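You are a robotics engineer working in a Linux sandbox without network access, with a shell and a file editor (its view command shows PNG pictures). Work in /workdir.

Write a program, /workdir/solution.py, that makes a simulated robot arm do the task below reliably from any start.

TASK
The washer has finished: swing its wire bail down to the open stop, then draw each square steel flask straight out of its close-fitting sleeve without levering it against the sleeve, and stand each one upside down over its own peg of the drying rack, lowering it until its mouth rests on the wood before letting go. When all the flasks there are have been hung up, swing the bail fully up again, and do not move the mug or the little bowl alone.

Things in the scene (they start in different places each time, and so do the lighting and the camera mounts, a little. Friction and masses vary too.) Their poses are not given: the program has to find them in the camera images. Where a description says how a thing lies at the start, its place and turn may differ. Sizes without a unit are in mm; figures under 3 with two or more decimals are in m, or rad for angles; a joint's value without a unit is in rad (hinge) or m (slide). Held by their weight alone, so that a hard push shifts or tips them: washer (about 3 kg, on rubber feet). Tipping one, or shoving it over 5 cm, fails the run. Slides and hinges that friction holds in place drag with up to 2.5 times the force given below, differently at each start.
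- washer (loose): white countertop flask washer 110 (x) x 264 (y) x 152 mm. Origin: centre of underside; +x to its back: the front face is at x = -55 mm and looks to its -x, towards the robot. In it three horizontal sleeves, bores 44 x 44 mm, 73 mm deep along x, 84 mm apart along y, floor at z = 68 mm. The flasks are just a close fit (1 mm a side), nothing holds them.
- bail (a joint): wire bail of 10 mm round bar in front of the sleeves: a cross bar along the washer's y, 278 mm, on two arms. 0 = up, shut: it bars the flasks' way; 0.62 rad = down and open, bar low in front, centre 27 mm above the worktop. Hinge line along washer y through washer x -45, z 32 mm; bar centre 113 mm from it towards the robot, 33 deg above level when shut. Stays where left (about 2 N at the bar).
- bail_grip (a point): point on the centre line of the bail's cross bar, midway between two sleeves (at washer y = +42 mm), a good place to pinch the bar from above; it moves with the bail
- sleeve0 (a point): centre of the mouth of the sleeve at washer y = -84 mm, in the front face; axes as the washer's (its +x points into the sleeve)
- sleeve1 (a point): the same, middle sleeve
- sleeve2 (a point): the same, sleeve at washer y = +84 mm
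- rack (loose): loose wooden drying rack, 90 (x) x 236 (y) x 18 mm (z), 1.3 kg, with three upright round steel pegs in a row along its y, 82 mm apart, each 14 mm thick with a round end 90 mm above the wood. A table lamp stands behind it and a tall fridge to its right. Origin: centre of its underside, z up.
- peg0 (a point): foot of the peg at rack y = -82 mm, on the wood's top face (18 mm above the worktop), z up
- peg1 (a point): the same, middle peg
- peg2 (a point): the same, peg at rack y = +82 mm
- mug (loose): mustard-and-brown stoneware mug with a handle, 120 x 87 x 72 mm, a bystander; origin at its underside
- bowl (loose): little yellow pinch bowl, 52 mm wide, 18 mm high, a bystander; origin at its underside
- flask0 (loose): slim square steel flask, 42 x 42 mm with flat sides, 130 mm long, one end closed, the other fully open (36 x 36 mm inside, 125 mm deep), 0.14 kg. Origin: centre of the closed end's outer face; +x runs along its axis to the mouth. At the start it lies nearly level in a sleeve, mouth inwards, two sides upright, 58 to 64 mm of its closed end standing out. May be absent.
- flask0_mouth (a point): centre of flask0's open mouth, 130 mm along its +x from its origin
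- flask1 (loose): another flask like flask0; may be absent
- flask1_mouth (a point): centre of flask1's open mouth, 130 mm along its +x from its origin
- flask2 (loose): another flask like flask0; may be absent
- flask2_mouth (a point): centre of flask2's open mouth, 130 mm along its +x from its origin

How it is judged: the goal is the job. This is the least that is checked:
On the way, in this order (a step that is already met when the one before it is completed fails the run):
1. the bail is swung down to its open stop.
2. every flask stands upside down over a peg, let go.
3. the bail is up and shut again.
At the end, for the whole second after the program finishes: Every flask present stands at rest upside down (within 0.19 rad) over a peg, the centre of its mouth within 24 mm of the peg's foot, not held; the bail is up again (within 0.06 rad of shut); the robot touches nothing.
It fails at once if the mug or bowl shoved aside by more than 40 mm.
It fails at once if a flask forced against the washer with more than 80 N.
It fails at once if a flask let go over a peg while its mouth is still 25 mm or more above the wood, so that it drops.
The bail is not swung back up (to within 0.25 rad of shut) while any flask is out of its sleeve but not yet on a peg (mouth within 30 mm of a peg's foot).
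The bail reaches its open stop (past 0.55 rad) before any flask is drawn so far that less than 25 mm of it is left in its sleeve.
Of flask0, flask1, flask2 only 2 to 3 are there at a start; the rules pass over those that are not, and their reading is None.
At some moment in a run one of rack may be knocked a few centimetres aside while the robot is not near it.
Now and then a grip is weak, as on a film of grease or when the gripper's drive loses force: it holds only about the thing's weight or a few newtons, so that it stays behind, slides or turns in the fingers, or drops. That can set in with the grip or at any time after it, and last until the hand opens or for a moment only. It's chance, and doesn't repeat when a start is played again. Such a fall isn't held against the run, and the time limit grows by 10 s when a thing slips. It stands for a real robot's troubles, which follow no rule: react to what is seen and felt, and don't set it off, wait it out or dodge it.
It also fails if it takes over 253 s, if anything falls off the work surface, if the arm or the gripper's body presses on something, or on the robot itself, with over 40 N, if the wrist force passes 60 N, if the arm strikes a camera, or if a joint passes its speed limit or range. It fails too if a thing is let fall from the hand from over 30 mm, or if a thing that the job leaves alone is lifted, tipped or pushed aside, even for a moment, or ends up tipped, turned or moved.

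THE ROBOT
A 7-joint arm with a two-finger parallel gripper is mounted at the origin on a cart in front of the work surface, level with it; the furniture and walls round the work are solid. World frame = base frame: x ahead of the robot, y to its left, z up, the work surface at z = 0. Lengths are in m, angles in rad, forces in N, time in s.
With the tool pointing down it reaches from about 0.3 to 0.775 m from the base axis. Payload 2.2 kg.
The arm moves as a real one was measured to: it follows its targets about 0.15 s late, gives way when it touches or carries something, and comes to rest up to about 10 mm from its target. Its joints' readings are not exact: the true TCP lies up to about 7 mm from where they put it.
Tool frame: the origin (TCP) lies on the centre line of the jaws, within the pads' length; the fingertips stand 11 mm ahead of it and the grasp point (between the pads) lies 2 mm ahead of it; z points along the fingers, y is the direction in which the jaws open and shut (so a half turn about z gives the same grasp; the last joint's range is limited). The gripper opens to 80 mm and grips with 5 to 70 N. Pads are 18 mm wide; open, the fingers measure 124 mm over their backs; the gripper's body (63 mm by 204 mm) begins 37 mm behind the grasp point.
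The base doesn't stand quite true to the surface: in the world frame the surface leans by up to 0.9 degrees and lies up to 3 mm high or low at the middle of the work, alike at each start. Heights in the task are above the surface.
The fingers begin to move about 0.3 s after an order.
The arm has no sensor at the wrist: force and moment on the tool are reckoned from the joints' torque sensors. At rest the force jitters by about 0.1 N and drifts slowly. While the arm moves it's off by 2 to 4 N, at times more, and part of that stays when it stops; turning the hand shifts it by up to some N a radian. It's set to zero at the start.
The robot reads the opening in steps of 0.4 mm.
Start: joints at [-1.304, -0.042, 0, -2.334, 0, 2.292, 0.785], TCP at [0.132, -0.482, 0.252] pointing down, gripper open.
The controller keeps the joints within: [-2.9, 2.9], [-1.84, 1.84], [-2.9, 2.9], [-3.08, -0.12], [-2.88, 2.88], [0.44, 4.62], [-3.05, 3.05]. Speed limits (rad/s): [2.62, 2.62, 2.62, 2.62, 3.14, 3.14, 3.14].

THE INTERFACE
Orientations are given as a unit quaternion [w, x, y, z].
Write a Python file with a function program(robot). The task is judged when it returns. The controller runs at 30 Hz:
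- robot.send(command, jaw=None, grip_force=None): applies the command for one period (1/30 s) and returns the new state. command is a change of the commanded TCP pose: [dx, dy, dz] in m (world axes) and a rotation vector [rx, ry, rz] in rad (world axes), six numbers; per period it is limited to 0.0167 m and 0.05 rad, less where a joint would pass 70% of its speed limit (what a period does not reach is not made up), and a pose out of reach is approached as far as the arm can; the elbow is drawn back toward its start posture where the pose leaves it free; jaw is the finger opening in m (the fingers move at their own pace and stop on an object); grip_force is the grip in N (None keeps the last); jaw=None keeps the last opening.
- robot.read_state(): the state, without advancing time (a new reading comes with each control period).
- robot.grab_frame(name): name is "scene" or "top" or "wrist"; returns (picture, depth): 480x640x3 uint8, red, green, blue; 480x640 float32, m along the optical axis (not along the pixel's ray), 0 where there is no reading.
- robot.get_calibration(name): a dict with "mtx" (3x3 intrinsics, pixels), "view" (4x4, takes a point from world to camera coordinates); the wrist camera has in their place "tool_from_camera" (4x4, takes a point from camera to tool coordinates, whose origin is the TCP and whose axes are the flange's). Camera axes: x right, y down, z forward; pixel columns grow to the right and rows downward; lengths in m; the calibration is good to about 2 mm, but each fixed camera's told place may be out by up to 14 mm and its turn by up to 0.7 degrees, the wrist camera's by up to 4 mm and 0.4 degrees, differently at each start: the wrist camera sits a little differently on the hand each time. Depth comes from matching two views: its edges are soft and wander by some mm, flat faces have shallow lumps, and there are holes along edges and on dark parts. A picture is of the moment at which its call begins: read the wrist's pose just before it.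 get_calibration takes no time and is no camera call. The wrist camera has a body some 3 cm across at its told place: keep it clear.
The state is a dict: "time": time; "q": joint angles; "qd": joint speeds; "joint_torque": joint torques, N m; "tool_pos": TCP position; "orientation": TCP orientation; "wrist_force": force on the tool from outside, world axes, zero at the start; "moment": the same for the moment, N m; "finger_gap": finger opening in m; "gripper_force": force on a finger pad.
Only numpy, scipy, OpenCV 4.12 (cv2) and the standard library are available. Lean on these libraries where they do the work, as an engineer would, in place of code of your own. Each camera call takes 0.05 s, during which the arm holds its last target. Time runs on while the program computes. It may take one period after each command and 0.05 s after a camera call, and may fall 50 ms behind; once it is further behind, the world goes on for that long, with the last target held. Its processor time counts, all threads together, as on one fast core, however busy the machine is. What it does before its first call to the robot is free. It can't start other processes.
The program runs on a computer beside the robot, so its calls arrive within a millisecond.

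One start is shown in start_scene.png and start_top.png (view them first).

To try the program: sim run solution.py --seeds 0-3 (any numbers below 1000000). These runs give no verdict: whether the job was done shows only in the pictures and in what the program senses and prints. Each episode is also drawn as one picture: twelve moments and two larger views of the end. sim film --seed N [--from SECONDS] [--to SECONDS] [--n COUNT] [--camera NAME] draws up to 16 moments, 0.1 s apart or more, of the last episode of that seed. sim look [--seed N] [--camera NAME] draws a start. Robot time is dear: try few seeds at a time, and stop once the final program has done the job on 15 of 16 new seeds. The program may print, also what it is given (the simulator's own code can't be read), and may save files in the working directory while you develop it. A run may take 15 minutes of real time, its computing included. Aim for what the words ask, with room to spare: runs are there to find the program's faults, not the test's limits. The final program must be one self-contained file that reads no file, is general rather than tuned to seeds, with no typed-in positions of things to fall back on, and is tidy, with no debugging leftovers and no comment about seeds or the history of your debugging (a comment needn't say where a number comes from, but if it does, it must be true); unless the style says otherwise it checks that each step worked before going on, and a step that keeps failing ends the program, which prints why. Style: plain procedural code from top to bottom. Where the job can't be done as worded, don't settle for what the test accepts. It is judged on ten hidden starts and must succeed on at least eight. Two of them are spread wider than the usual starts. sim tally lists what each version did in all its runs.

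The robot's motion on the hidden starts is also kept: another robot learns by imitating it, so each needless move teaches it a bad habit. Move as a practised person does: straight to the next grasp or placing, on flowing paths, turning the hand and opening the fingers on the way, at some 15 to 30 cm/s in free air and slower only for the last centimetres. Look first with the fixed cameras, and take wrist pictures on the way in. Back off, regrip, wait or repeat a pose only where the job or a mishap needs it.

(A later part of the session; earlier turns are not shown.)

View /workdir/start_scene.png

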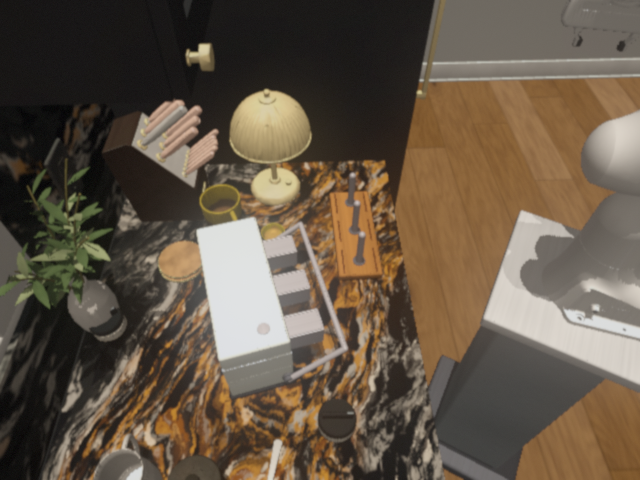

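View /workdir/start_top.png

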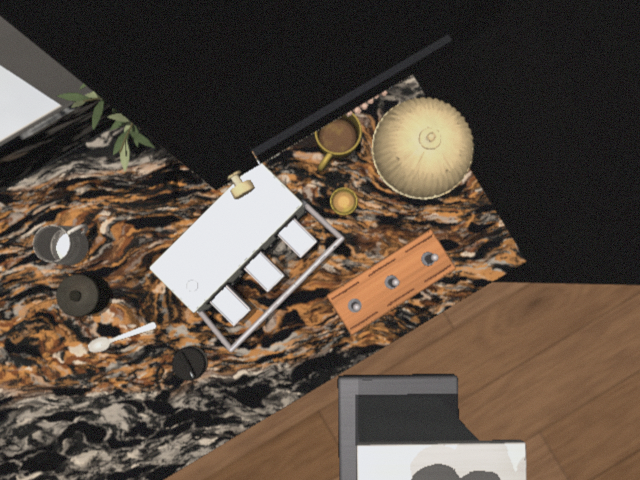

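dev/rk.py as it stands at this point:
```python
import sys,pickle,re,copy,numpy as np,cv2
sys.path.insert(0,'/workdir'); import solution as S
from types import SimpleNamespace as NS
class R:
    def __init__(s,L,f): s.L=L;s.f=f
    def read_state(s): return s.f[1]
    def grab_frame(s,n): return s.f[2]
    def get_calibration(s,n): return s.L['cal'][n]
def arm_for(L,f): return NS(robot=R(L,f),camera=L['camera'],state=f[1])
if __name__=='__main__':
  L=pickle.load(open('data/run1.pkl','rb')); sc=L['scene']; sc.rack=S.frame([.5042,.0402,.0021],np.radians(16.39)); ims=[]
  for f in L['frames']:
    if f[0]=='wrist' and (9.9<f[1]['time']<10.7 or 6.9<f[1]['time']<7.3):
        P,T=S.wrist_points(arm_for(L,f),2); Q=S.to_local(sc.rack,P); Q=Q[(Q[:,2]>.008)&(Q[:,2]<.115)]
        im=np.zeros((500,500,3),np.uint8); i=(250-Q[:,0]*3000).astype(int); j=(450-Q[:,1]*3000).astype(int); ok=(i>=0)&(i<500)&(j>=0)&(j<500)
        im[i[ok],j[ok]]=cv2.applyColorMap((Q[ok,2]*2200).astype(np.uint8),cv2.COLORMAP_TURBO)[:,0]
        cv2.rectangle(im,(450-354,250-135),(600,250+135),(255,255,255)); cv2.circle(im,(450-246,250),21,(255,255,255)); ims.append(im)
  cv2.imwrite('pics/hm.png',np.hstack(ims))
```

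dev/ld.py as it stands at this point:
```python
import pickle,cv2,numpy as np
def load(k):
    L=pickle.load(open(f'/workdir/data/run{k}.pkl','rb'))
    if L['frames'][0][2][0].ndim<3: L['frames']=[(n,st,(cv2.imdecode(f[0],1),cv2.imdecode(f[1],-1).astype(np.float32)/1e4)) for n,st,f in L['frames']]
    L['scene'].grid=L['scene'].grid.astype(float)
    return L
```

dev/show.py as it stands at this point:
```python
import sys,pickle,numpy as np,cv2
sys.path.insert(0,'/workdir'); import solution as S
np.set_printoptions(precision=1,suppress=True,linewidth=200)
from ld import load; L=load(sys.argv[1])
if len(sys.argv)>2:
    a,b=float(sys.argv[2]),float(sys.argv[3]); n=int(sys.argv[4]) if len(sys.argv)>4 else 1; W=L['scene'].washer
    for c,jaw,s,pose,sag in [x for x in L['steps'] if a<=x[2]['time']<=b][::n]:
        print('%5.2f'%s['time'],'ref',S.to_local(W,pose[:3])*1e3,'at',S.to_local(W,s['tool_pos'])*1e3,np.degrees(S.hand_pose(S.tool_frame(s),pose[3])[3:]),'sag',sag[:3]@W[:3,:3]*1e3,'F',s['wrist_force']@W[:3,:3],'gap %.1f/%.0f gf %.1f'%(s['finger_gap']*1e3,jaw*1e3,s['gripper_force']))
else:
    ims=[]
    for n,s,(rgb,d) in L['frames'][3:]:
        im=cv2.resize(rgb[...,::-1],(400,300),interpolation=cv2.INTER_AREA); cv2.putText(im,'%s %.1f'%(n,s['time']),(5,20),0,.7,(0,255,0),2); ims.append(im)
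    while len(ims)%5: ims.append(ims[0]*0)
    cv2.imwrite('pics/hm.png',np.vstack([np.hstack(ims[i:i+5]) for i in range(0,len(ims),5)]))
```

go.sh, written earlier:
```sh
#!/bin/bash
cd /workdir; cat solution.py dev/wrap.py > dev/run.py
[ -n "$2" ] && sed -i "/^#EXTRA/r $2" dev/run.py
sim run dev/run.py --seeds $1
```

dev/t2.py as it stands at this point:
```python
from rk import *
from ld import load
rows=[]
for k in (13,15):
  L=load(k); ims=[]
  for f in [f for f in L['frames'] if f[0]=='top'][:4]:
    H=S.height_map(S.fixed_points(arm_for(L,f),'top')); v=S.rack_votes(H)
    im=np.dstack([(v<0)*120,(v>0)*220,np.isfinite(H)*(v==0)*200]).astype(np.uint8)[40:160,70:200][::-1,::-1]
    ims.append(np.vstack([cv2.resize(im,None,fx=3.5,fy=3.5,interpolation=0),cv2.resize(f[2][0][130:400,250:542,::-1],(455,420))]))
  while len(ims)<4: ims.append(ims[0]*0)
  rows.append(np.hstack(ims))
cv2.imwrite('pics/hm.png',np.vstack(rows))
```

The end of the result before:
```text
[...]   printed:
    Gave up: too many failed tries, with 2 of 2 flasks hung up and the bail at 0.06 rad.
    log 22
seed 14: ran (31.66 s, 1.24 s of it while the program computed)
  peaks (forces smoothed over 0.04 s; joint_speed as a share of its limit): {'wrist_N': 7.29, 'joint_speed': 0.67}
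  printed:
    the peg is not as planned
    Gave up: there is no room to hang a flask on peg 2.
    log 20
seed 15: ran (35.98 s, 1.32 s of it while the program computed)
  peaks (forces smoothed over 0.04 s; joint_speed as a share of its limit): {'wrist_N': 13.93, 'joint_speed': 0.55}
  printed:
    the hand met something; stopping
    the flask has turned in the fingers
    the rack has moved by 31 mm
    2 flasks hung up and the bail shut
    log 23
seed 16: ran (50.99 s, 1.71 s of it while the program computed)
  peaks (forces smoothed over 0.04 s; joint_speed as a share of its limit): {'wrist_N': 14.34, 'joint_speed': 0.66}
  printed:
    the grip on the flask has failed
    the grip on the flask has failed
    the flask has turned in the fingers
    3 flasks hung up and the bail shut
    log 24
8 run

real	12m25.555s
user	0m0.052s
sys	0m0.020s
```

```bash
cd /workdir; cat > dev/t2.py <<'E'
from rk import *
from ld import load
ims=[]
for k,n in ((17,4),(18,7),(19,7)):
  L=load(k)
  for f in [f for f in L['frames'] if f[0]=='top'][1:n]:
    H=S.height_map(S.fixed_points(arm_for(L,f),'top')); v=S.rack_votes(H)
    im=np.dstack([(v<0)*120,(v>0)*220,np.isfinite(H)*(v==0)*200]).astype(np.uint8)[40:160,70:200][::-1,::-1]
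    im=np.vstack([cv2.resize(im,(260,240),interpolation=0),cv2.resize(f[2][0][130:400,250:542,::-1],(260,240))]); cv2.putText(im,'%d %.1f'%(k,f[1]['time']),(5,20),0,.6,(255,255,255),2); ims.append(im)
while len(ims)%7: ims.append(ims[0]*0)
cv2.imwrite('pics/hm.png',np.vstack([np.hstack(ims[i:i+7]) for i in range(0,len(ims),7)]))
E
python3 dev/t2.py; tail -n 22 data/run20.txt; grep -E "bail|washer" data/run22.txt | tail -n 42 | head -n 22
```

View /workdir/pics/hm.png

```text
 22.1- 22.1 w108 plan_carry [444ms] peg 1 yaw 116 cost 5.2
 22.8- 22.8 w116 see_held [16ms] 25.2 15.2 -1.3
 22.8- 22.8 w116 see_rack [4ms] True 503.2 76.7 3.2 y-63.76
 23.1- 23.1 w119 see_held [21ms] 25.2 15.2 -1.3
 23.1- 23.1 w119 see_rack [0ms] True 502.1 76.1 3.4 y-64.51
 23.5- 23.5 w123 see_held [23ms] 25.2 15.2 -1.2
 23.5- 23.5 w123 see_rack [3ms] True 502.5 76.2 3.6 y-64.20
 24.0- 24.0 w129 see_held [23ms] 25.1 15.2 -1.3
 24.0- 24.0 w129 see_rack [5ms] True 502.5 76.2 3.6 y-64.20
 22.1- 24.3 w130 carry [611ms] arrived
 24.3- 24.3 w135 check_rack [103ms] True 502.5 76.2 3.6 y-64.20
 25.9- 25.9 w146 check_rack [108ms] True 502.5 76.2 3.6 y-64.20
 24.3- 25.9 w146 lower_onto_peg [459ms] True h -3.6 F [-2.6  1.7  1.2]
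 18.1- 25.9 w146 hang_flask [2922ms] True
 26.0- 26.0 w146 hold_of [0ms] -64.4 -61.1 -42.8
 26.0- 26.0 w147 plan_grasp [519ms] lean 15 cost 55.3
 29.1- 29.1 w159 see_washer [32ms] True 469.1 345.5 0.9 y48.92
 29.1- 29.1 w159 see_sleeve [4ms] -116.1 84.0 85.5 y0.00 dip -3.0
 26.0- 29.8 w161 reach_for_flask [1152ms] miss [ 1. -1. -2.  2. -2. -7.]
 30.1- 30.1 w165 check_rack [114ms] True 502.5 76.2 3.6 y-64.20
 30.1- 30.1 w165 hold_of [0ms] 14.9 15.8 -1.5
 30.1- 30.1 w167 plan_carry [488ms] peg 2 yaw 121 cost 132.4
 31.9- 31.9 w126 see_bail [20ms] True 0.070
 31.9- 31.9 w126 see_washer [28ms] True 578.9 353.8 4.6 y42.04
 35.1- 35.1 w140 see_bail [28ms] True 0.070
 35.1- 35.1 w140 see_washer [32ms] True 578.5 353.7 4.3 y41.94
 35.1- 35.1 w140 see_bail [34ms] True 0.070
 30.4- 35.1 w140 shut_bail [1690ms] False
 36.6- 36.6 w147 see_bail [24ms] True 0.070
 36.6- 36.6 w147 see_washer [37ms] True 578.7 353.9 4.5 y42.03
 39.9- 39.9 w169 see_bail [27ms] True 0.070
 39.9- 39.9 w169 see_washer [44ms] True 578.5 353.8 4.2 y41.97
 39.9- 39.9 w169 see_bail [30ms] True 0.070
 35.1- 39.9 w169 shut_bail [1660ms] False
 41.4- 41.4 w179 see_bail [20ms] True 0.070
 41.4- 41.4 w179 see_washer [32ms] True 578.7 353.7 4.2 y41.99
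 44.6- 44.6 w204 see_bail [32ms] True 0.070
 44.6- 44.6 w204 see_washer [32ms] True 578.4 353.8 4.3 y41.94
 44.6- 44.6 w204 see_bail [28ms] True 0.070
 39.9- 44.6 w204 shut_bail [1787ms] False
 46.1- 46.1 w215 see_bail [22ms] True 0.070
 46.1- 46.1 w215 see_washer [31ms] True 578.7 353.9 4.2 y41.95
 49.4- 49.4 w241 see_bail [31ms] True 0.070
 49.4- 49.4 w241 see_washer [36ms] True 578.4 353.7 4.2 y41.93
```

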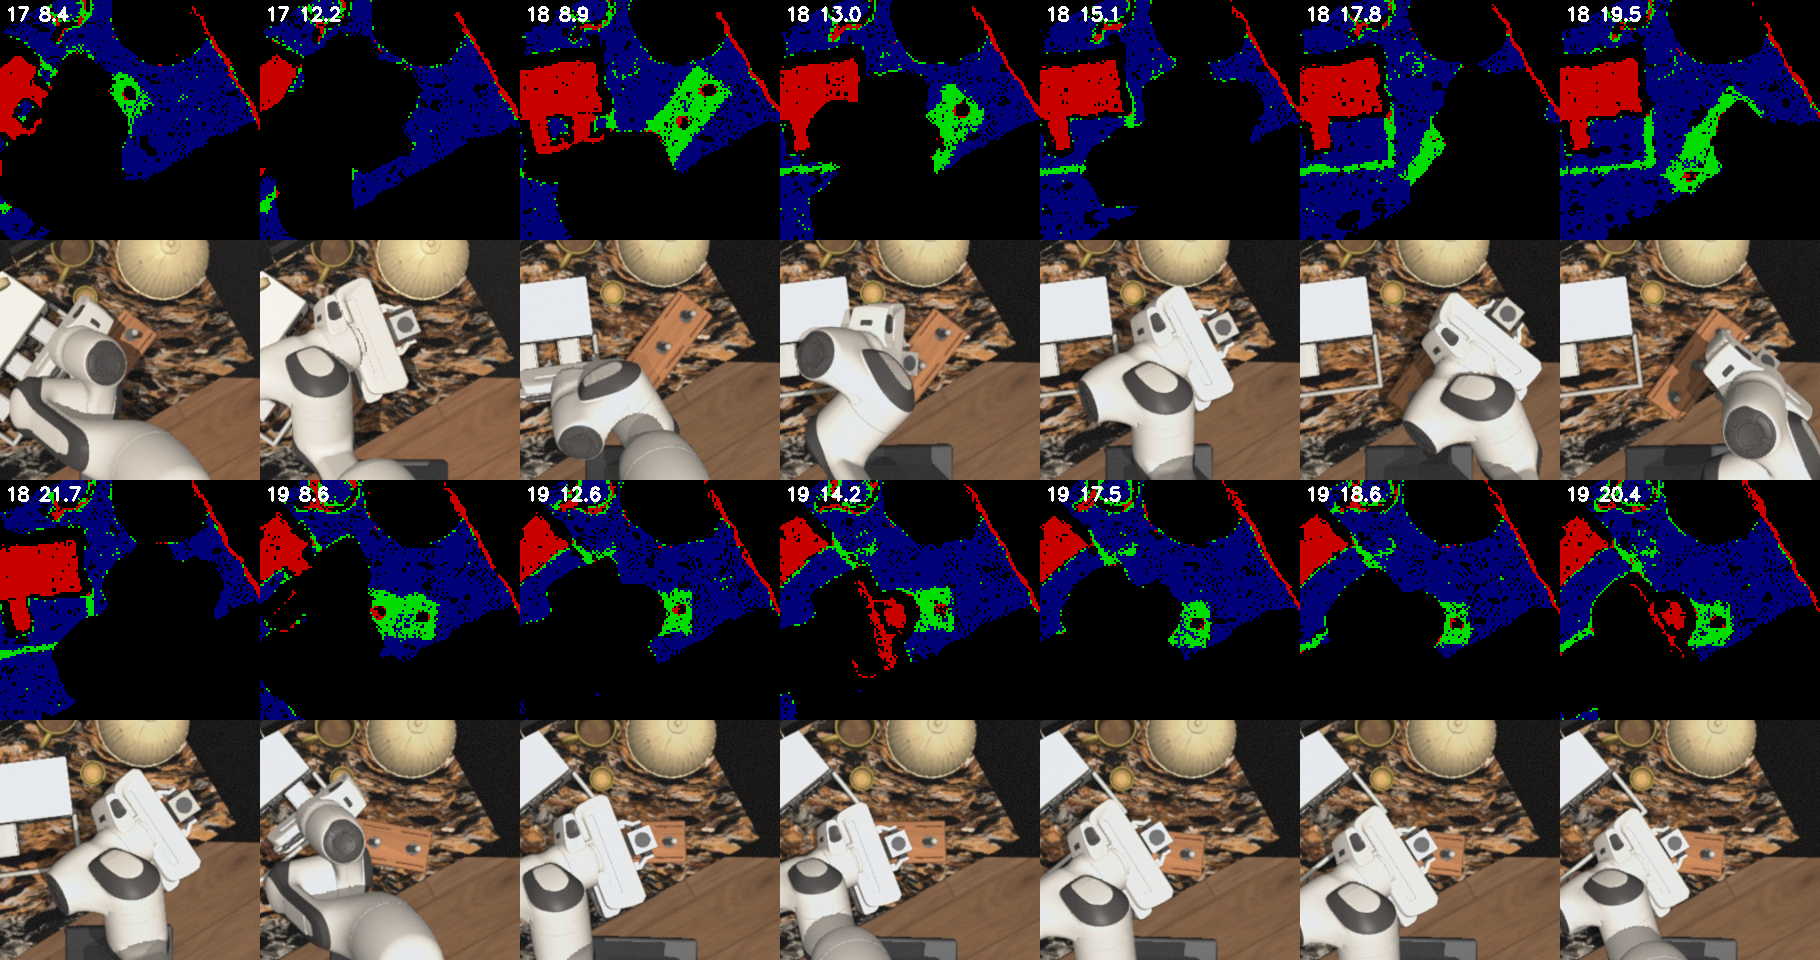

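```bash
cd /workdir; grep -E "see_bail|see_washer|rack" data/run22.txt | head -n 32;  python3 dev/show.py 22 26.2 30.5 3; cat > dev/t5.py <<'E'
from rk import *
from ld import load
ims=[]
for k,t in ((22,3.8),(22,30.4),(21,75),(24,51)):
  L=load(k); sc=L['scene']; f=min([f for f in L['frames'] if f[0]=='wrist'],key=lambda f:abs(f[1]['time']-t))
  P,T=S.wrist_points(arm_for(L,f),2); Q=S.to_local(sc.washer,P); Q=Q[abs(Q[:,1])<.12]
  im=np.zeros((560,560,3),np.uint8); px=lambda x,z:((np.asarray(x)*3200+600).astype(int),(540-np.asarray(z)*3200).astype(int))
  j,i=px(Q[:,0],Q[:,2]); ok=(i>=0)&(i<560)&(j>=0)&(j<560); im[i[ok],j[ok]]=255
  cv2.rectangle(im,tuple(map(int,px(-.055,0))),tuple(map(int,px(.055,.152))),(0,255,0)); b=S.bar_centre(0); cv2.circle(im,tuple(map(int,px(b[0],b[2]))),16,(0,0,255)); ims.append(im)
cv2.imwrite('pics/hm.png',np.hstack(ims))
E
python3 dev/t5.py; ls pics | tail -n 12
```

View /workdir/pics/hm.png

```text
  3.8-  3.8 w 13 see_washer [43ms] True 577.9 351.2 2.3 y41.66
  4.1-  4.1 w 14 see_washer [19ms] True 577.2 351.3 2.2 y41.97
  5.9-  5.9 w 19 see_bail [23ms] True 0.620
  7.3-  7.3 w 24 see_washer [32ms] True 577.1 350.6 2.0 y41.84
  8.6-  8.6 w 28 check_rack [114ms] True 421.1 133.3 -1.1 y38.14
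 10.6- 10.6 w 36 see_rack [4ms] True 421.1 133.3 -1.1 y38.14
 11.2- 11.2 w 39 see_rack [4ms] True 424.9 130.3 -1.3 y35.49
 11.7- 11.7 w 41 see_rack [4ms] True 425.1 129.7 -1.5 y35.28
 11.9- 11.9 w 42 see_rack [8ms] True 425.1 129.7 -1.5 y35.28
 12.2- 12.2 w 45 check_rack [100ms] True 425.1 129.7 -1.5 y35.28
 13.8- 13.8 w 50 check_rack [107ms] True 425.1 129.7 -1.5 y35.28
 16.6- 16.6 w 60 see_washer [40ms] True 577.1 353.2 3.7 y42.34
 17.6- 17.6 w 64 check_rack [97ms] True 425.1 129.7 -1.5 y35.28
 19.5- 19.5 w 79 see_rack [4ms] True 425.2 132.3 1.0 y35.28
 20.2- 20.2 w 82 see_rack [4ms] True 424.9 132.0 1.2 y35.28
 20.9- 20.9 w 85 see_rack [4ms] True 424.9 132.0 1.2 y35.28
 21.1- 21.1 w 87 see_rack [4ms] True 424.9 132.0 1.2 y35.28
 21.4- 21.4 w 90 check_rack [86ms] True 424.9 132.0 1.2 y35.28
 23.1- 23.1 w 96 check_rack [88ms] True 424.9 132.0 1.2 y35.28
 26.0- 26.0 w104 see_bail [19ms] True 0.570
 26.0- 26.0 w104 see_washer [36ms] True 579.5 353.1 4.2 y41.54
 26.9- 26.9 w107 check_rack [93ms] True 424.9 132.0 1.2 y35.28
 30.4- 30.4 w119 see_bail [24ms] True 0.070
 30.4- 30.4 w119 see_washer [40ms] True 578.5 353.9 4.3 y42.04
 30.4- 30.4 w119 see_bail [36ms] True 0.070
 31.9- 31.9 w126 see_bail [20ms] True 0.070
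 31.9- 31.9 w126 see_washer [28ms] True 578.9 353.8 4.6 y42.04
 32.7- 32.7 w131 check_rack [116ms] True 424.9 132.0 1.2 y35.28
 35.1- 35.1 w140 see_bail [28ms] True 0.070
 35.1- 35.1 w140 see_washer [32ms] True 578.5 353.7 4.3 y41.94
 35.1- 35.1 w140 see_bail [34ms] True 0.070
 36.6- 36.6 w147 see_bail [24ms] True 0.070
26.22 ref [-163.7  111.9   70.4] at [-163.1  106.3   67.7] [132.2  -0.7 -11.3] sag [-5.7 -0.7 -3.3] F [ 5.  -3.4  2.4] gap 36.0/36 gf 0.0
26.32 ref [-161.8  112.    59.3] at [-159.7  107.5   63.2] [132.1  -0.8 -13.3] sag [-4.8 -2.5 -5.1] F [ 3.5 -3.4  3. ] gap 36.0/36 gf 0.0
26.42 ref [-160.1  112.    49.8] at [-158.5  110.4   58.3] [132.   -0.7 -14.7] sag [-3.7 -3.6 -4.5] F [ 5.  -0.9  3. ] gap 36.0/36 gf 0.0
26.52 ref [-158.6  112.    41.8] at [-158.4  112.9   51.6] [131.9  -0.6 -15.8] sag [-3.2 -3.6 -2.6] F [ 6.  -3.9  3.1] gap 36.0/36 gf 0.0
26.62 ref [-157.5  112.1   36.2] at [-158.8  113.7   43.6] [131.8  -0.4 -16.6] sag [-3.1 -3.1 -0.6] F [ 3.4 -1.9  2.6] gap 36.0/36 gf 0.0
26.72 ref [-157.   112.1   33.8] at [-159.7  113.1   36.4] [131.5  -0.2 -17.1] sag [-3.7 -2.6  0.5] F [ 4.5 -2.9  1.4] gap 36.0/36 gf 0.0
26.82 ref [-156.9  112.1   33.4] at [-159.8  112.2   32.7] [131.2  -0.  -17.4] sag [-4.7 -2.4  0.6] F [ 3.9 -2.5  0.9] gap 36.0/36 gf 0.0
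26.97 ref [-156.9  112.1   33.4] at [-157.7  111.5   33.3] [130.9   0.2 -17.6] sag [-5.  -2.4  0.5] F [ 6.  -2.5  1.9] gap 36.0/0 gf 0.0
27.07 ref [-156.9  112.1   33.4] at [-156.9  111.6   33.7] [130.8   0.3 -17.7] sag [-5.  -2.4  0.5] F [ 5.  -2.1  1.5] gap 36.0/0 gf 0.0
27.17 ref [-156.9  112.1   33.4] at [-156.9  111.8   33.8] [130.7   0.3 -17.7] sag [-5.  -2.4  0.5] F [ 5.3 -2.6  2.3] gap 34.0/0 gf 0.0
27.27 ref [-156.9  112.1   33.4] at [-156.9  111.7   33.8] [130.7   0.4 -17.7] sag [-5.  -2.4  0.5] F [ 5.3 -3.   1.8] gap 25.0/0 gf 0.0
27.37 ref [-156.9  112.1   33.4] at [-157.1  111.7   33.7] [130.6   0.4 -17.6] sag [-5.  -2.4  0.5] F [-3.4 -1.5  3.9] gap 15.2/0 gf 5.5
27.47 ref [-156.9  112.1   33.4] at [-159.8  111.8   32.2] [130.6   0.4 -17.3] sag [-5.  -2.4  0.5] F [ 2.  -4.4  3.5] gap 9.4/0 gf 18.0
27.57 ref [-156.9  112.1   33.4] at [-159.8  111.8   32.2] [130.6   0.4 -17.3] sag [-5.2 -2.4 -0.1] F [ 2.4 -4.   3.8] gap 9.4/0 gf 18.0
27.67 ref [-156.8  112.1   34.6] at [-159.8  111.9   32.2] [130.6   0.4 -17.3] sag [-5.4 -2.4 -0.8] F [ 2.5 -4.   3.8] gap 9.4/0 gf 18.0
27.77 ref [-156.4  112.1   39.7] at [-159.8  111.8   32.8] [130.6   0.4 -17.4] sag [-5.7 -2.4 -1.8] F [ 5.3 -3.6 -2.7] gap 9.4/0 gf 18.0
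27.87 ref [-155.2  112.1   49.8] at [-159.8  111.8   36.6] [130.6   0.4 -17.5] sag [-6.4 -2.4 -3.9] F [ 0.6 -1.9 -5.4] gap 9.4/0 gf 18.0
27.97 ref [-152.6  112.    62.1] at [-159.6  112.    47.2] [130.6   0.4 -17.7] sag [-7.4 -2.4 -7.1] F [-0.5 -4.  -4.5] gap 9.4/0 gf 18.0
28.07 ref [-148.9  112.    73.5] at [-157.9  112.    63.2] [130.6   0.4 -18.2] sag [ -8.3  -2.4 -10. ] F [-0.8 -3.7 -2.3] gap 9.0/0 gf 18.0
28.17 ref [-145.1  112.    82.1] at [-153.8  112.2   79.8] [130.6   0.5 -18.9] sag [ -8.7  -2.4 -11.3] F [-2.7 -1.5 -1.5] gap 9.0/0 gf 17.9
28.27 ref [-142.1  112.    87.9] at [-149.2  112.2   92.4] [130.5   0.5 -19.6] sag [ -8.5  -2.4 -10.4] F [ 0.5 -3.4 -2.1] gap 8.2/0 gf 17.1
28.37 ref [-140.   111.9   91.7] at [-146.3  112.2   98. ] [130.5   0.5 -19.8] sag [-7.8 -2.4 -8.3] F [-2.1 -2.3 -1.2] gap 8.2/0 gf 16.9
28.47 ref [-138.5  111.9   94.2] at [-145.9  112.2   98.7] [130.4   0.5 -19.8] sag [-7.3 -2.4 -6.7] F [-3.7 -2.4 -1.7] gap 8.2/0 gf 17.1
28.57 ref [-137.5  111.9   95.9] at [-145.9  112.2   98.7] [130.4   0.5 -19.8] sag [-7.1 -2.4 -6.1] F [-3.6 -2.2 -1.3] gap 8.2/0 gf 17.1
28.67 ref [-136.9  111.9   97. ] at [-145.9  112.2   98.7] [130.4   0.5 -19.8] sag [-7.1 -2.4 -6. ] F [-4.1 -2.3 -1.2] gap 8.2/0 gf 17.1
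28.77 ref [-136.5  111.9   97.5] at [-145.8  112.2   98.7] [130.4   0.6 -19.8] sag [-7.2 -2.4 -6.4] F [-4.6 -2.6 -1.1] gap 8.2/0 gf 17.1
28.87 ref [-136.5  111.9   97.6] at [-145.8  112.2   98.7] [130.4   0.6 -19.8] sag [-7.4 -2.4 -6.9] F [-4.9 -2.6 -1.1] gap 8.2/0 gf 17.2
28.97 ref [-145.8  112.2   98.7] at [-146.1  112.2   98.5] [130.3   0.6 -19.7] sag [-5.  -2.4  0.5] F [ 0.5 -4.   0.5] gap 8.2/36 gf 17.2
29.07 ref [-145.8  112.2   98.7] at [-146.2  112.3   98.4] [129.8   0.8 -19.6] sag [-5.  -2.4  0.5] F [ 3.5 -5.4  0.3] gap 8.2/36 gf 17.1
29.17 ref [-145.8  112.2   98.7] at [-146.2  112.3   98.4] [129.7   0.8 -19.5] sag [-5.  -2.4  0.5] F [ 3.3 -5.1  0.5] gap 8.2/36 gf 17.1
29.27 ref [-145.8  112.2   98.7] at [-146.4  112.3   98.3] [129.4   0.9 -19.5] sag [-5.  -2.4  0.5] F [ 3.7 -4.6 -0.7] gap 14.5/36 gf 0.0
29.37 ref [-145.8  112.2   98.7] at [-146.5  112.2   98.1] [129.3   1.  -19.4] sag [-5.  -2.4  0.5] F [ 3.6 -4.7 -1.5] gap 23.9/36 gf 0.0
29.47 ref [-145.8  112.2   98.7] at [-146.5  112.3   98.2] [129.3   1.  -19.5] sag [-5.  -2.4  0.5] F [ 4.  -4.2 -1.9] gap 33.2/36 gf 0.0
29.57 ref [-145.8  112.2   98.7] at [-146.5  112.3   98.1] [129.2   1.  -19.4] sag [-5.  -2.4  0.5] F [ 4.1 -4.8 -1.9] gap 35.6/36 gf 0.0
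29.67 ref [-145.8  112.2   98.7] at [-146.5  112.3   98.1] [129.2   1.  -19.4] sag [-5.  -2.4  0.5] F [ 4.2 -4.9 -2.2] gap 36.0/36 gf 0.0
29.77 ref [-145.9  112.2   98.9] at [-146.5  112.3   98.1] [129.2   1.  -19.4] sag [-5.3 -2.3  0.3] F [ 4.2 -4.9 -2.1] gap 36.0/36 gf 0.0
29.87 ref [-146.9  112.2  101.9] at [-146.4  112.3   98.6] [129.2   1.  -19.4] sag [-5.4 -2.3  0. ] F [ 3.9 -5.6 -2.8] gap 36.0/36 gf 0.0
29.97 ref [-149.5  112.2  110.6] at [-147.   112.5  102.2] [129.3   1.  -19. ] sag [-5.3 -2.2 -0.8] F [ 5.2 -4.6  0.7] gap 36.0/36 gf 0.0
30.07 ref [-153.1  112.2  123.3] at [-149.   113.5  112.8] [129.7   0.9 -17.6] sag [-4.7 -2.  -2.2] F [ 5.1 -3.4 -2.1] gap 36.0/36 gf 0.0
30.17 ref [-156.1  112.3  135.9] at [-152.9  114.2  129.6] [130.2   0.7 -15.6] sag [-3.9 -1.4 -3.1] F [ 4.6 -4.2 -0.1] gap 36.0/36 gf 0.0
30.27 ref [-157.9  112.3  144.2] at [-157.   114.2  146.4] [130.4   0.6 -13.5] sag [-3.6 -0.7 -2.2] F [ 5.2 -4.6  0.3] gap 36.0/36 gf 0.0
30.37 ref [-158.4  112.3  146.9] at [-160.5  113.6  155.2] [130.5   0.5 -12.3] sag [-3.9 -0.1  0.6] F [ 5.9 -3.6  3. ] gap 36.0/36 gf 0.0
film_38_0.png
film_38_11.png
film_38_12.png
film_38_13.png
film_38_14.png
film_38_15.png
film_38_16.png
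film_38_7.png
hm.png
m_scene.png
m_top.png
part_0_7.png
```

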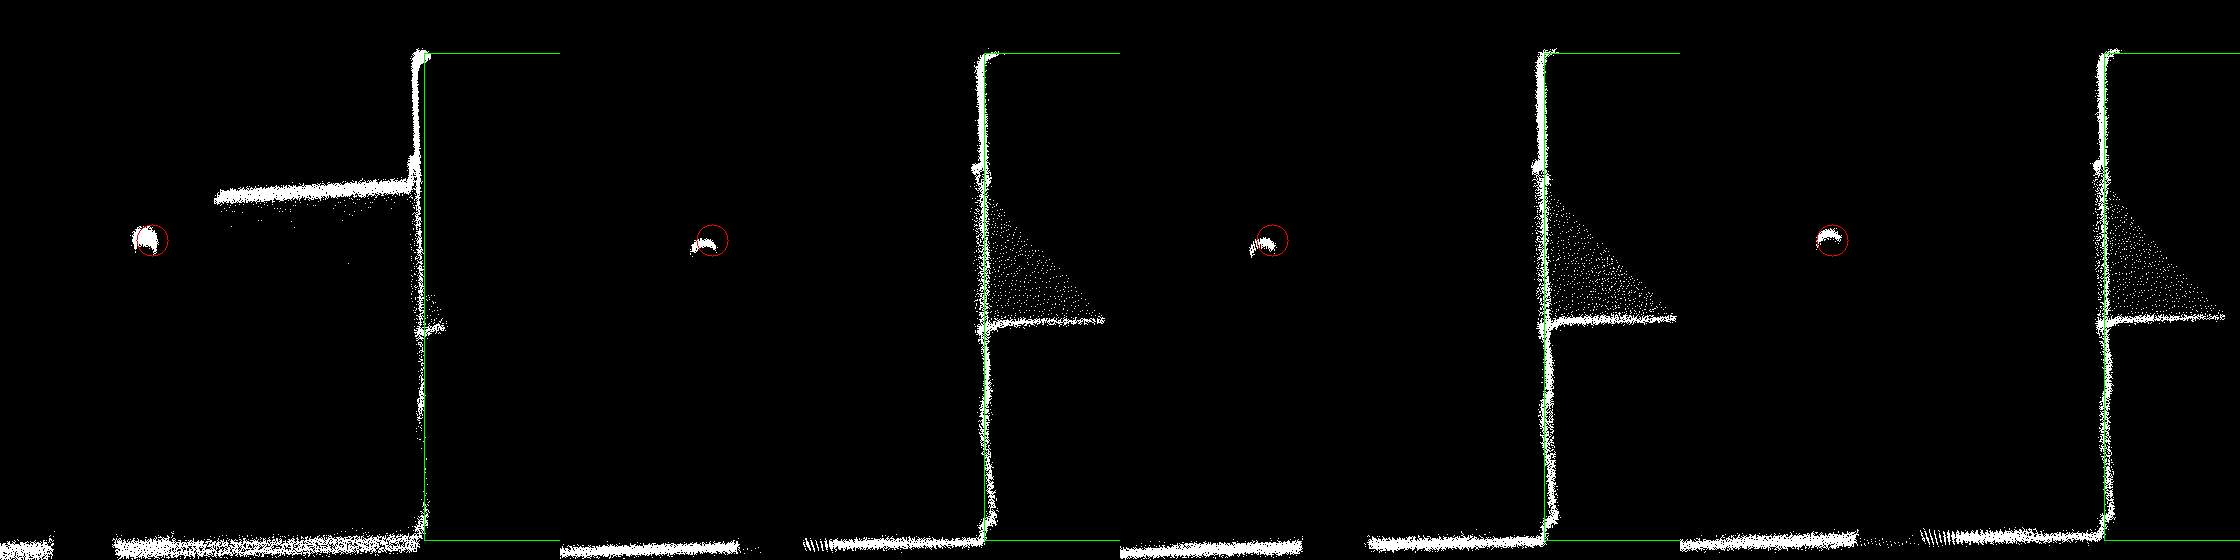

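```bash
cd /workdir && wc -l solution.py && sed -n 1,520p solution.py
```

```bash
cd /workdir && sed -n 520,1000p solution.py
```

```bash
cd /workdir && sed -n 1000,1500p solution.py
```

```bash
cd /workdir && cat dev/go.sh dev/wrap.py dev/rk.py dev/ld.py dev/show.py dev/fake.py dev/ed.py; ls data pics | head -150
```

```text
1411 solution.py
"""Unload the flask washer: bail down, every flask upside down on a peg, bail up again.

A hand pose is (x, y, z, yaw, pitch, roll): all angles zero is the tool pointing down with its
camera towards +x, and positive pitch points the fingers forward.  A waypoint is a pose followed
by a speed limit.  Things are 4x4 frames in the world, with the origins the task gives them.
"""
from types import SimpleNamespace

import cv2
import numpy as np
from scipy import interpolate, ndimage, optimize
from scipy.spatial import cKDTree
from scipy.spatial.transform import Rotation

# The things.
WASHER_SIZE = np.array([0.110, 0.264, 0.152])
FRONT_X = -0.055
SLEEVE_Y = (-0.084, 0.0, 0.084)
SLEEVE_Z = 0.089
HINGE = np.array([-0.045, 0.0, 0.032])
BAIL_REACH, BAIL_HALF_WIDTH, BAR_RADIUS = 0.113, 0.139, 0.005
BAIL_SHUT_RISE, BAIL_OPEN = np.radians(33), 0.62
RACK_SIZE = np.array([0.090, 0.236, 0.018])
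PEG_Y = (-0.082, 0.0, 0.082)
PEG_HEIGHT, PEG_RADIUS = 0.090, 0.007
FLASK_SIZE = np.array([0.130, 0.042, 0.042])
UP = np.array([0.0, 0.0, 1.0])

# The robot: per joint the link offset, the link length and the quarter turns of twist.
LINKS = ((0, 0.333, 0), (0, 0, -1), (0, 0.316, 1), (0.0825, 0, 1),
         (-0.0825, 0.384, -1), (0, 0, 1), (0.088, 0, 1))
TOOL_LENGTH = 0.2082
JOINT_LOW = np.array([-2.9, -1.84, -2.9, -3.08, -2.88, 0.44, -3.05])
JOINT_HIGH = np.array([2.9, 1.84, 2.9, -0.12, 2.88, 4.62, 3.05])
JOINT_SPEED = 0.52 * np.array([2.62, 2.62, 2.62, 2.62, 3.14, 3.14, 3.14])
START_POSTURE = np.array([-1.304, -0.042, 0, -2.334, 0, 2.292, 0.785])
POSTURE_PULL = 0.6 * np.array([0, 1, 1, 1, 1, 1, 0])
PERIOD = 1 / 30
FINGERTIP, PAD_FACE, PAD_LEDGE, FLANGE_BACK = 0.011, 0.008, -0.0075, 0.1012

# How the arm follows its target, fitted to recorded moves: a delay, then a spring, a damper and
# a mass, each as seven terms at the joints and two (shift, turn) at the flange, and dry friction.
ARM_DELAYS = np.linspace(0.08, 0.125, 4)
ARM_SPRING = ((42, 50, 50, 9.6, 54, 20, 7.4), (820, 14.6))
ARM_DAMPER = ((3.5, 8.4, 4.2, 4.3, 4.8, 1.3, 0.87), (30.5, 1.64))
ARM_MASS = ((0.63, 0.63, 0.63, 0, 0, 0, 0), (4.6, 0))
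ARM_FRICTION = np.array([1.7, 1.7, 0.6, 0.74, 1.3, 0.7, 0.28])

# How the job is done.
FAST, BRISK, SLOW, CREEP, TURN_RATE = 0.28, 0.14, 0.07, 0.03, 1.25
ACCELERATION, TURN_ACCELERATION = 1.0, 3.5
FLASK_JAW, BAR_JAW = 0.064, 0.036
FLASK_GRIP, BAR_GRIP = 60, 18
GRIP_INSET = 0.017
LEANS = np.radians([10, 15, 20, 25])
BUMP_FORCE = 16
TRIES = 4


class GiveUp(Exception):
    """A step cannot be done; the message says why."""


# ---------------------------------------------------------------- geometry

def frame(position, yaw=0.0, dip=0.0):
    """Frame whose x axis has this heading and dips this far below level."""
    result = np.eye(4)
    result[:3, :3] = Rotation.from_euler("ZY", [yaw, dip]).as_matrix()
    result[:3, 3] = position
    return result


def heading(thing):
    return np.arctan2(thing[1, 0], thing[0, 0])


def wrapped(angle):
    return (angle + np.pi) % (2 * np.pi) - np.pi


def to_world(thing, points):
    return np.asarray(points) @ thing[:3, :3].T + thing[:3, 3]


def to_local(thing, points):
    return (points - thing[:3, 3]) @ thing[:3, :3]


def hand_frames(poses):
    """Tool frames of any array of poses or waypoints."""
    turns = Rotation.from_euler("ZYX", (poses[..., 3:6] * [1, -1, 1]).reshape(-1, 3))
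    result = np.tile(np.eye(4), poses.shape[:-1] + (1, 1))
    result[..., :3, :3] = turns.as_matrix().reshape(poses.shape[:-1] + (3, 3)) * [1, -1, -1]
    result[..., :3, 3] = poses[..., :3]
    return result


def hand_pose(tool, near_yaw):
    """Pose of a tool frame, with its yaw within half a turn of near_yaw."""
    yaw, dip, roll = Rotation.from_matrix(tool[:3, :3] * [1, -1, -1]).as_euler("ZYX")
    return np.r_[tool[:3, 3], near_yaw + wrapped(yaw - near_yaw), -dip, roll]


def difference(target, start):
    """Shift and rotation vector, in world axes, that take one frame to another."""
    turn = Rotation.from_matrix(target[:3, :3] @ start[:3, :3].T)
    return np.r_[target[:3, 3] - start[:3, 3], turn.as_rotvec()]


def displaced(thing, change):
    result = thing.copy()
    result[:3, :3] = Rotation.from_rotvec(change[3:]).as_matrix() @ thing[:3, :3]
    result[:3, 3] += change[:3]
    return result


def box_distance(points, centre, size):
    """Signed distance of points from an axis-aligned box."""
    out = np.abs(points - centre) - np.asarray(size) / 2
    x, y, z = out[..., 0], out[..., 1], out[..., 2]
    outside = np.sqrt(np.maximum(x, 0) ** 2 + np.maximum(y, 0) ** 2 + np.maximum(z, 0) ** 2)
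    return outside + np.minimum(np.maximum(np.maximum(x, y), z), 0)


def rod_distance(points, start, end, radius):
    """Signed distance of points from a round-ended rod."""
    along = np.subtract(end, start)
    share = np.clip((points - start) @ along / (along @ along), 0, 1)
    return np.linalg.norm(points - start - share[..., None] * along, axis=-1) - radius


def bar_centre(angle, y=0.0):
    """A point on the centre line of the bail's cross bar, in the washer's frame."""
    rise = BAIL_SHUT_RISE - angle
    return HINGE + [-BAIL_REACH * np.cos(rise), y, BAIL_REACH * np.sin(rise)]


def bail_distance(washer, angle, points):
    local = to_local(washer, points)
    local[..., 1] = np.abs(local[..., 1])
    corner = bar_centre(angle, BAIL_HALF_WIDTH)
    return np.minimum(rod_distance(local, bar_centre(angle), corner, BAR_RADIUS),
                      rod_distance(local, HINGE + [0, BAIL_HALF_WIDTH, 0], corner, BAR_RADIUS))


def washer_distance(washer, points):
    return box_distance(to_local(washer, points), WASHER_SIZE / 2 * UP, WASHER_SIZE)


def flask_distance(flask, points):
    return box_distance(to_local(flask, points), FLASK_SIZE * [0.5, 0, 0], FLASK_SIZE)


def rack_distance(rack, points):
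    local = to_local(rack, points)
    wood = box_distance(local, RACK_SIZE / 2 * UP, RACK_SIZE)
    local[..., 1] -= np.clip(np.round(local[..., 1] / PEG_Y[2]), -1, 1) * PEG_Y[2]
    top = (RACK_SIZE[2] + PEG_HEIGHT - PEG_RADIUS) * UP
    return np.minimum(wood, rod_distance(local, PEG_RADIUS * UP, top, PEG_RADIUS))


def peg_foot(scene, peg):
    return to_world(scene.rack, [0, PEG_Y[peg], RACK_SIZE[2]])


def standing_flasks(scene):
    """Frames of all the flasks whose place is known and that are not in the hand."""
    sleeved = [scene.washer @ flask for flask in scene.sleeved.values()]
    return sleeved + [scene.rack @ flask for flask in scene.hung.values()] + scene.fallen


def other_flasks(scene, flask):
    return [other for other in standing_flasks(scene) if not np.allclose(other, flask)]


def ground_height(scene, points):
    return points[..., :2] @ scene.ground[:2] + scene.ground[2]


def height_above_ground(scene, points):
    return points[..., 2] - ground_height(scene, points)


def clutter_distance(scene, points):
    """Distance of points from the furniture and the bystanders."""
    cells = np.round((points - scene.grid_origin) / GRID_CELL).astype(int)
    return scene.grid[tuple(np.moveaxis(np.clip(cells, 0, GRID_SHAPE - 1), -1, 0))]


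def things_distance(scene, points, flasks, bail=True):
    """Distance of points from the washer, the rack, the given flasks and the bail."""
    distances = [washer_distance(scene.washer, points), rack_distance(scene.rack, points)]
    distances += [flask_distance(flask, points) for flask in flasks]
    if bail:
        distances.append(bail_distance(scene.washer, scene.bail, points))
    return np.min(distances, axis=0)


# ---------------------------------------------------------------- a model of the arm

def link_frames(joints):
    """Frames of the seven links and the tool, for each row of joint angles."""
    frames = np.zeros((len(joints), 8, 4, 4))
    frames[:, :, 3, 3] = 1
    offset, length, twist = np.array(LINKS + ((0, TOOL_LENGTH, 0),)).T
    angles = np.c_[joints, np.full(len(joints), -np.pi / 4)]
    cos, sin, flat, zero = np.cos(angles), np.sin(angles), 1 - np.abs(twist), 0 * angles
    frames[:, :, 0] = np.stack([cos, -sin, zero, zero + offset], -1)
    frames[:, :, 1] = np.stack([sin * flat, cos * flat, zero - twist, zero - length * twist], -1)
    frames[:, :, 2] = np.stack([sin * twist, cos * twist, zero + flat, zero + length * flat], -1)
    for link in range(1, 8):
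        frames[:, link] = frames[:, link - 1] @ frames[:, link]
    return frames


def jacobians(frames, back=0.0):
    """Jacobians of the point this far behind the TCP, for each set of link frames."""
    axes, tool = frames[:, :7, :3, 2], frames[:, 7:, :3]
    levers = tool[..., 3] - back * tool[..., 2] - frames[:, :7, :3, 3]
    return np.concatenate([np.cross(axes, levers), axes], 2).transpose(0, 2, 1)


def joint_changes(jacobian, motion, drift):
    """The controller's joint changes for a tool motion, with the drift of its spare freedom."""
    columns, drift = jacobian.transpose(0, 2, 1), drift[..., None]
    rest = np.linalg.solve(jacobian @ columns + 1e-4 * np.eye(6), motion[..., None] - jacobian @ drift)
    return (drift + columns @ rest)[..., 0]


def spline(waypoints, per_span):
    """Smooth path that leaves and arrives along the end legs and rounds the corners between."""
    spans = waypoints.shape[-2] - 2
    knots = np.r_[0, 0, np.arange(spans + 1), spans, spans]
    curve = interpolate.BSpline(knots, waypoints, 2, axis=waypoints.ndim - 2)
    return curve(np.linspace(0, spans, spans * per_span + 1))


def predict(joints, paths):
    """What the controller would make of each path: joints, seconds per step, dexterity, miss."""
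    steps = np.diff(paths, axis=1)
    bends = np.gradient(steps, axis=1)
    seconds = np.max([np.linalg.norm(steps[..., :3], axis=2) / paths[:, 1:, 6],
                      np.linalg.norm(steps[..., 3:6], axis=2) / TURN_RATE,
                      np.sqrt(np.linalg.norm(bends[..., :3], axis=2) / ACCELERATION),
                      np.sqrt(np.linalg.norm(bends[..., 3:6], axis=2) / TURN_ACCELERATION)], axis=0)
    targets = hand_frames(paths)
    joints = np.broadcast_to(joints, (len(paths), 7))
    track, squares, misses = [joints], [], []
    for k in range(1, paths.shape[1]):
        for pull in (seconds[:, k - 1, None] * POSTURE_PULL, 0):
            frames = link_frames(joints)
            jacobian, tool = jacobians(frames), frames[:, 7]
            turn = targets[:, k, :3, :3] @ tool[:, :3, :3].transpose(0, 2, 1)
            error = np.c_[targets[:, k, :3, 3] - tool[:, :3, 3],
                          (turn[:, [2, 0, 1], [1, 2, 0]] - turn[:, [1, 2, 0], [2, 0, 1]]) / 2]
            change = joint_changes(jacobian, error, pull * (START_POSTURE - joints))
            joints = np.clip(joints + change, JOINT_LOW, JOINT_HIGH)
        track.append(joints)
        squares.append(jacobian @ jacobian.transpose(0, 2, 1))
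        misses.append(np.linalg.norm(error, axis=1))
    track = np.stack(track, 1)
    seconds = np.maximum(seconds, (np.abs(np.diff(track, axis=1)) / JOINT_SPEED).max(2))
    dexterity = np.sqrt(np.abs(np.linalg.eigvalsh(np.stack(squares, 1))[..., 0])).min(1)
    return track, seconds, dexterity, np.max(misses, axis=0)


def hand_balls(arm, jaw):
    """The hand as balls (x, y, z, radius) in the tool frame: fingers, body, camera, wrist."""
    fingers = [(0, side * (jaw / 2 + out), z, radius) for side in (-1, 1)
               for out, z, radius in ((0.007, 0.002, 0.009), (0.013, -0.021, 0.011))]
    body = [(x, y, -0.050, 0.015) for x in (-0.015, 0.015) for y in np.linspace(-0.087, 0.087, 9)]
    body += [(0, y, -0.078, 0.030) for y in np.linspace(-0.072, 0.072, 5)]
    camera = [(*arm.camera[:3, 3], 0.021), (*arm.camera[:3, 3] * [0.65, 1, 1], 0.018)]
    wrist = [(0, 0, -0.128, 0.046), (0, 0.055, -0.125, 0.032), (0, 0, -0.170, 0.050),
             (0, 0, -0.210, 0.055), (0, 0, -0.250, 0.050)]
    return [np.array(part) for part in (fingers, body, camera, wrist)]


FOREARM_BALLS = np.array([(0, 0, 0, 0.060), (0, 0.070, 0, 0.055), (0, 0.075, -0.10, 0.045),
                          (0, 0.03, -0.19, 0.060), (0, 0, -0.27, 0.065), (0.08, 0, -0.384, 0.10)])


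def ball_centres(frames, balls):
    return balls[:, :3] @ np.swapaxes(frames[..., :3, :3], -1, -2) + frames[..., None, :3, 3]


def room(scene, frames, balls, flasks, bail=True):
    """Least distance from anything around of the balls carried by each frame."""
    centres = ball_centres(frames, balls)
    distance = np.minimum(clutter_distance(scene, centres), height_above_ground(scene, centres))
    low = centres[..., 2] - balls[:, 3] < WASHER_SIZE[2] + 0.04
    distance[low] = np.minimum(distance[low], things_distance(scene, centres[low], flasks, bail))
    return (distance - balls[:, 3]).min(-1)


def crowding(clearance, wanted=0.025):
    """Cost, in seconds, of passing this close to something; above 100 it would touch."""
    return 4 * np.clip(1 - clearance / wanted, 0, None) ** 2 + 100 * (clearance < -0.002)


def hand_crowding(arm, scene, poses, jaw, flasks, bail=True):
    """Crowding of the hand along each row of poses."""
    tools = hand_frames(poses)
    return sum(crowding(room(scene, tools, balls, flasks, bail).min(-1), wanted)
               for balls, wanted in zip(hand_balls(arm, jaw), (0.012, 0.02, 0.025, 0.03)))


def route_costs(arm, scene, joints, routes, jaw, flasks, held=None, bail=True):
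    """Cost of each route (time, crowding, awkward postures)."""
    paths = spline(routes, 8)
    track, seconds, dexterity, miss = predict(joints, paths)
    cost = seconds.sum(1) + hand_crowding(arm, scene, paths[:, 4::2], jaw, flasks, bail)
    forearm = link_frames(track[:, ::3].reshape(-1, 7))[:, 4].reshape(len(paths), -1, 4, 4)
    cost += crowding(room(scene, forearm, FOREARM_BALLS, flasks).min(1), 0.04)
    column = rod_distance(ball_centres(forearm, FOREARM_BALLS[:2]), 0 * UP, 0.33 * UP, 0.13)
    cost += crowding(column.min((1, 2)), 0.04)
    if held is not None:
        balls = np.array([(x, 0, 0, 0.024) for x in np.linspace(0.02, 0.11, 4)])
        clearance = room(scene, hand_frames(paths) @ held[:, None], balls, flasks)
        cost += crowding(np.where(paths[..., 6] > BRISK, clearance, 1)[:, 8:].min(1), 0.02)
    slack = np.minimum(track - JOINT_LOW, JOINT_HIGH - track)[:, 3:].min((1, 2))
    cost += crowding(slack - 0.01, 0.2) + 8 * np.clip(1 - dexterity / 0.08, 0, None) ** 2
    return cost + 100 * (miss > 0.06)


def waypoint(pose, speed, shift=(0, 0, 0)):
    return np.r_[pose[:3] + shift, pose[3:6], speed]


DETOURS = [(rise, out, turned) for rise in (0.0, -1.0, 0.05, 0.11) for out in (0.0, -0.06, 0.08)
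           for turned in (0.5, 0.25, 0.75)]


def route(departure, arrival, detour=DETOURS[0]):
    """Join two lists of waypoints by one that is raised, moved outward and partly turned."""
    rise, out, turned = detour
    first, last = departure[-1], arrival[0]
    middle = (first + last) / 2
    middle[:2] *= 1 + out / np.hypot(*middle[:2])
    middle[2] = max(middle[2], max(first[2], last[2]) + rise)
    middle[3] = first[3] + turned * (last[3] - first[3])
    middle[6] = FAST
    return np.array([*departure, middle, *arrival])


def best_route(arm, scene, options, jaw, flasks, extra=0.0, held=None, bail=True):
    """The cheapest way through one of the (departure, arrival) options: index, waypoints, cost."""
    def costs(chosen, routes):
        return route_costs(arm, scene, arm.state["q"], routes, jaw, flasks,
                           None if held is None else held[chosen], bail) + extra[chosen]

    extra = np.broadcast_to(extra, len(options))
    chosen = np.arange(len(options))
    if len(options) > 2:
        chosen = np.argsort(costs(chosen, np.array([route(*option) for option in options])))[:2]
    routes = np.array([route(*options[k], detour) for k in chosen for detour in DETOURS])
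    chosen = np.repeat(chosen, len(DETOURS))
    length = np.linalg.norm(np.diff(routes[..., :3], axis=1), axis=2).sum(1)
    cost = costs(chosen, routes) + 3 * length
    best = np.argmin(cost)
    return chosen[best], routes[best], cost[best]


# ---------------------------------------------------------------- moving

def tool_frame(state):
    result = np.eye(4)
    result[:3, :3] = Rotation.from_quat(state["orientation"], scalar_first=True).as_matrix()
    result[:3, 3] = state["tool_pos"]
    return result


def start_arm(robot):
    """Everything the program keeps about the arm and its commands."""
    state = robot.read_state()
    tool = tool_frame(state)
    return SimpleNamespace(
        robot=robot, state=state, pose=hand_pose(tool, 0.0), command=tool, times=[-np.inf], aims=[tool],
        sag=np.zeros(6), rates=np.zeros(7), surge=np.zeros(7), rubbing=np.zeros(7),
        usual_force=np.zeros(3), jaw=FLASK_JAW, grip=FLASK_GRIP, ordered=-np.inf,
        camera=np.array(robot.get_calibration("wrist")["tool_from_camera"]))


def lead(arm, target):
    """How far the command must run ahead of a moving target for the arm to stay on it."""
    def matrix(terms):
        return np.diag(terms[0]) + flange.T @ (np.repeat(terms[1], 3)[:, None] * flange)

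    joints = np.array([arm.state["q"]])
    joints += joint_changes(jacobians(link_frames(joints)), difference(target, tool_frame(arm.state)),
                            0 * joints)
    frames = link_frames(joints)
    jacobian, flange = jacobians(frames), jacobians(frames, FLANGE_BACK)[0]
    velocity = difference(target, hand_frames(arm.pose)) / PERIOD
    rates = joint_changes(jacobian, velocity, POSTURE_PULL * (START_POSTURE - joints))[0]
    rates = arm.rates + 0.6 * (np.clip(rates, -2, 2) - arm.rates)
    arm.surge += 0.5 * ((rates - arm.rates) / PERIOD - arm.surge)
    arm.rubbing += (np.sign(rates) - arm.rubbing) * np.minimum(np.abs(rates) * PERIOD / 0.002, 0.5)
    arm.rates = rates
    torque = matrix(ARM_DAMPER) @ rates + matrix(ARM_MASS) @ arm.surge + ARM_FRICTION * arm.rubbing
    return jacobian[0] @ np.linalg.solve(matrix(ARM_SPRING), torque)


def step(arm, pose, firm=True):
    """Command one period towards a pose; if firm, learn how far the arm falls short of it."""
    target = hand_frames(pose)
    aim = displaced(target, -arm.sag)
    change = difference(displaced(aim, lead(arm, target)), arm.command)
    change /= max(1, np.linalg.norm(change[:3]) / 0.0165, np.linalg.norm(change[3:]) / 0.0495)
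    arm.usual_force += 0.04 * (force(arm) - arm.usual_force)
    arm.state = arm.robot.send(change, jaw=arm.jaw, grip_force=arm.grip)
    arm.pose, arm.command = pose[:6].copy(), displaced(arm.command, change)
    arm.times = [-np.inf, *arm.times[-6:], arm.state["time"] - PERIOD]
    arm.aims = [arm.aims[0], *arm.aims[-6:], aim]
    if firm:
        due = np.searchsorted(arm.times, arm.state["time"] - ARM_DELAYS) - 1
        expected = np.mean([arm.aims[k] for k in due], axis=0)
        arm.sag += 0.16 * (difference(tool_frame(arm.state), expected) - arm.sag)


def timed(arm, waypoints):
    """The waypoints' path as one pose per period, easing in and out of every change of speed."""
    coarse = spline(waypoints, 8)
    seconds = predict(arm.state["q"], coarse[None])[1][0]
    path = spline(waypoints, 64)
    length = np.linalg.norm(np.diff(path[:, :6], axis=0) * [1, 1, 1, 0.2, 0.2, 0.2], axis=1)
    length = np.r_[0, np.cumsum(length + 1e-9)]
    clock = np.r_[0, np.cumsum(seconds + 1e-6)]
    progress = np.interp(np.arange(0, clock[-1] + PERIOD, PERIOD), clock, length[::8])
    window = np.hanning(14)[1:-1]
    progress = np.convolve(np.pad(progress, len(window) - 1, "edge"), window / window.sum(), "valid")
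    return interpolate.interp1d(length, path, axis=0)(np.clip(progress, 0, length[-1]))


def force(arm):
    return np.array(arm.state["wrist_force"])


def miss(arm):
    """How far the hand is from the pose it was last asked for."""
    return difference(hand_frames(arm.pose), tool_frame(arm.state))


def settle(arm, tolerance=0.0015, periods=20):
    for _ in range(periods):
        error = miss(arm)
        if np.linalg.norm(error[:3]) < tolerance and np.linalg.norm(error[3:]) < 8 * tolerance:
            return
        step(arm, arm.pose)


def halt(arm, press=0.0):
    """Take the pose the hand has now, or one just below, as its target."""
    arm.pose = hand_pose(tool_frame(arm.state), arm.pose[3])
    arm.pose[2] -= press
    for _ in range(3):
        step(arm, arm.pose, firm=False)


def bumped(arm):
    if np.linalg.norm(force(arm) - arm.usual_force) < BUMP_FORCE:
        return False
    print("the hand met something; stopping")
    halt(arm)
    return True


def order_fingers(arm, jaw):
    arm.jaw, arm.ordered = jaw, arm.state["time"]
    step(arm, arm.pose, firm=False)


def wait_for_fingers(arm):
    """Hold still until the fingers have carried out their last order."""
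    gaps = []
    while arm.state["time"] < arm.ordered + 2.0:
        step(arm, arm.pose, firm=False)
        gaps.append(arm.state["finger_gap"])
        if arm.state["time"] > arm.ordered + 0.5 and len(gaps) > 1 and np.ptp(gaps[-2:]) < 0.0002:
            return


def eased(shift, wanted):
    """One period's progress of a correction that is blended into a running path."""
    change = 0.25 * (wanted - shift)
    return shift + change / max(1, np.linalg.norm(change[:3]) / 0.003)


def departure(arm, rise=0.05, back=0.015):
    """Waypoints that take the hand clear of where it is, upward and away from its fingertips."""
    away = rise * UP - back * hand_frames(arm.pose)[:3, 2]
    return [waypoint(arm.pose, BRISK), waypoint(arm.pose, FAST, away),
            waypoint(arm.pose, FAST, 1.3 * away)]


# ---------------------------------------------------------------- seeing

GRID_CELL, GRID_SHAPE = 0.01, np.array([85, 130, 70])
MAP_CELL, MAP_CORNER, MAP_SHAPE = 0.004, np.array([0.1, -0.45]), np.array([200, 300])
MAP_CELLS = MAP_CORNER + MAP_CELL * np.moveaxis(np.indices(MAP_SHAPE), 0, -1)


def depth_points(arm, name, stride, jump):
    """Camera-frame points of a new picture, without those smeared across depth edges."""
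    depth = arm.robot.grab_frame(name)[1]
    spread = cv2.morphologyEx(depth, cv2.MORPH_GRADIENT, np.ones((3, 3), np.uint8))
    rows, columns = np.nonzero(((depth > 0) & (spread < jump * depth))[::stride, ::stride])
    pixels = np.c_[columns * stride, rows * stride, np.ones(len(rows))]
    rays = pixels @ np.linalg.inv(arm.robot.get_calibration(name)["mtx"]).T
    return rays * depth[rows * stride, columns * stride, None]


def wrist_points(arm, stride=4):
    """World points seen by the wrist camera, less the fingers, and the tool frame of the moment."""
    state = arm.robot.read_state()
    points = to_world(arm.camera, depth_points(arm, "wrist", stride, 0.035))
    fingers = ((np.abs(points[:, 0]) < 0.014) & (points[:, 2] < FINGERTIP + 0.005)
               & (np.abs(points[:, 1]) > state["finger_gap"] / 2 - 0.003))
    return to_world(tool_frame(state), points[~fingers]), tool_frame(state)
```

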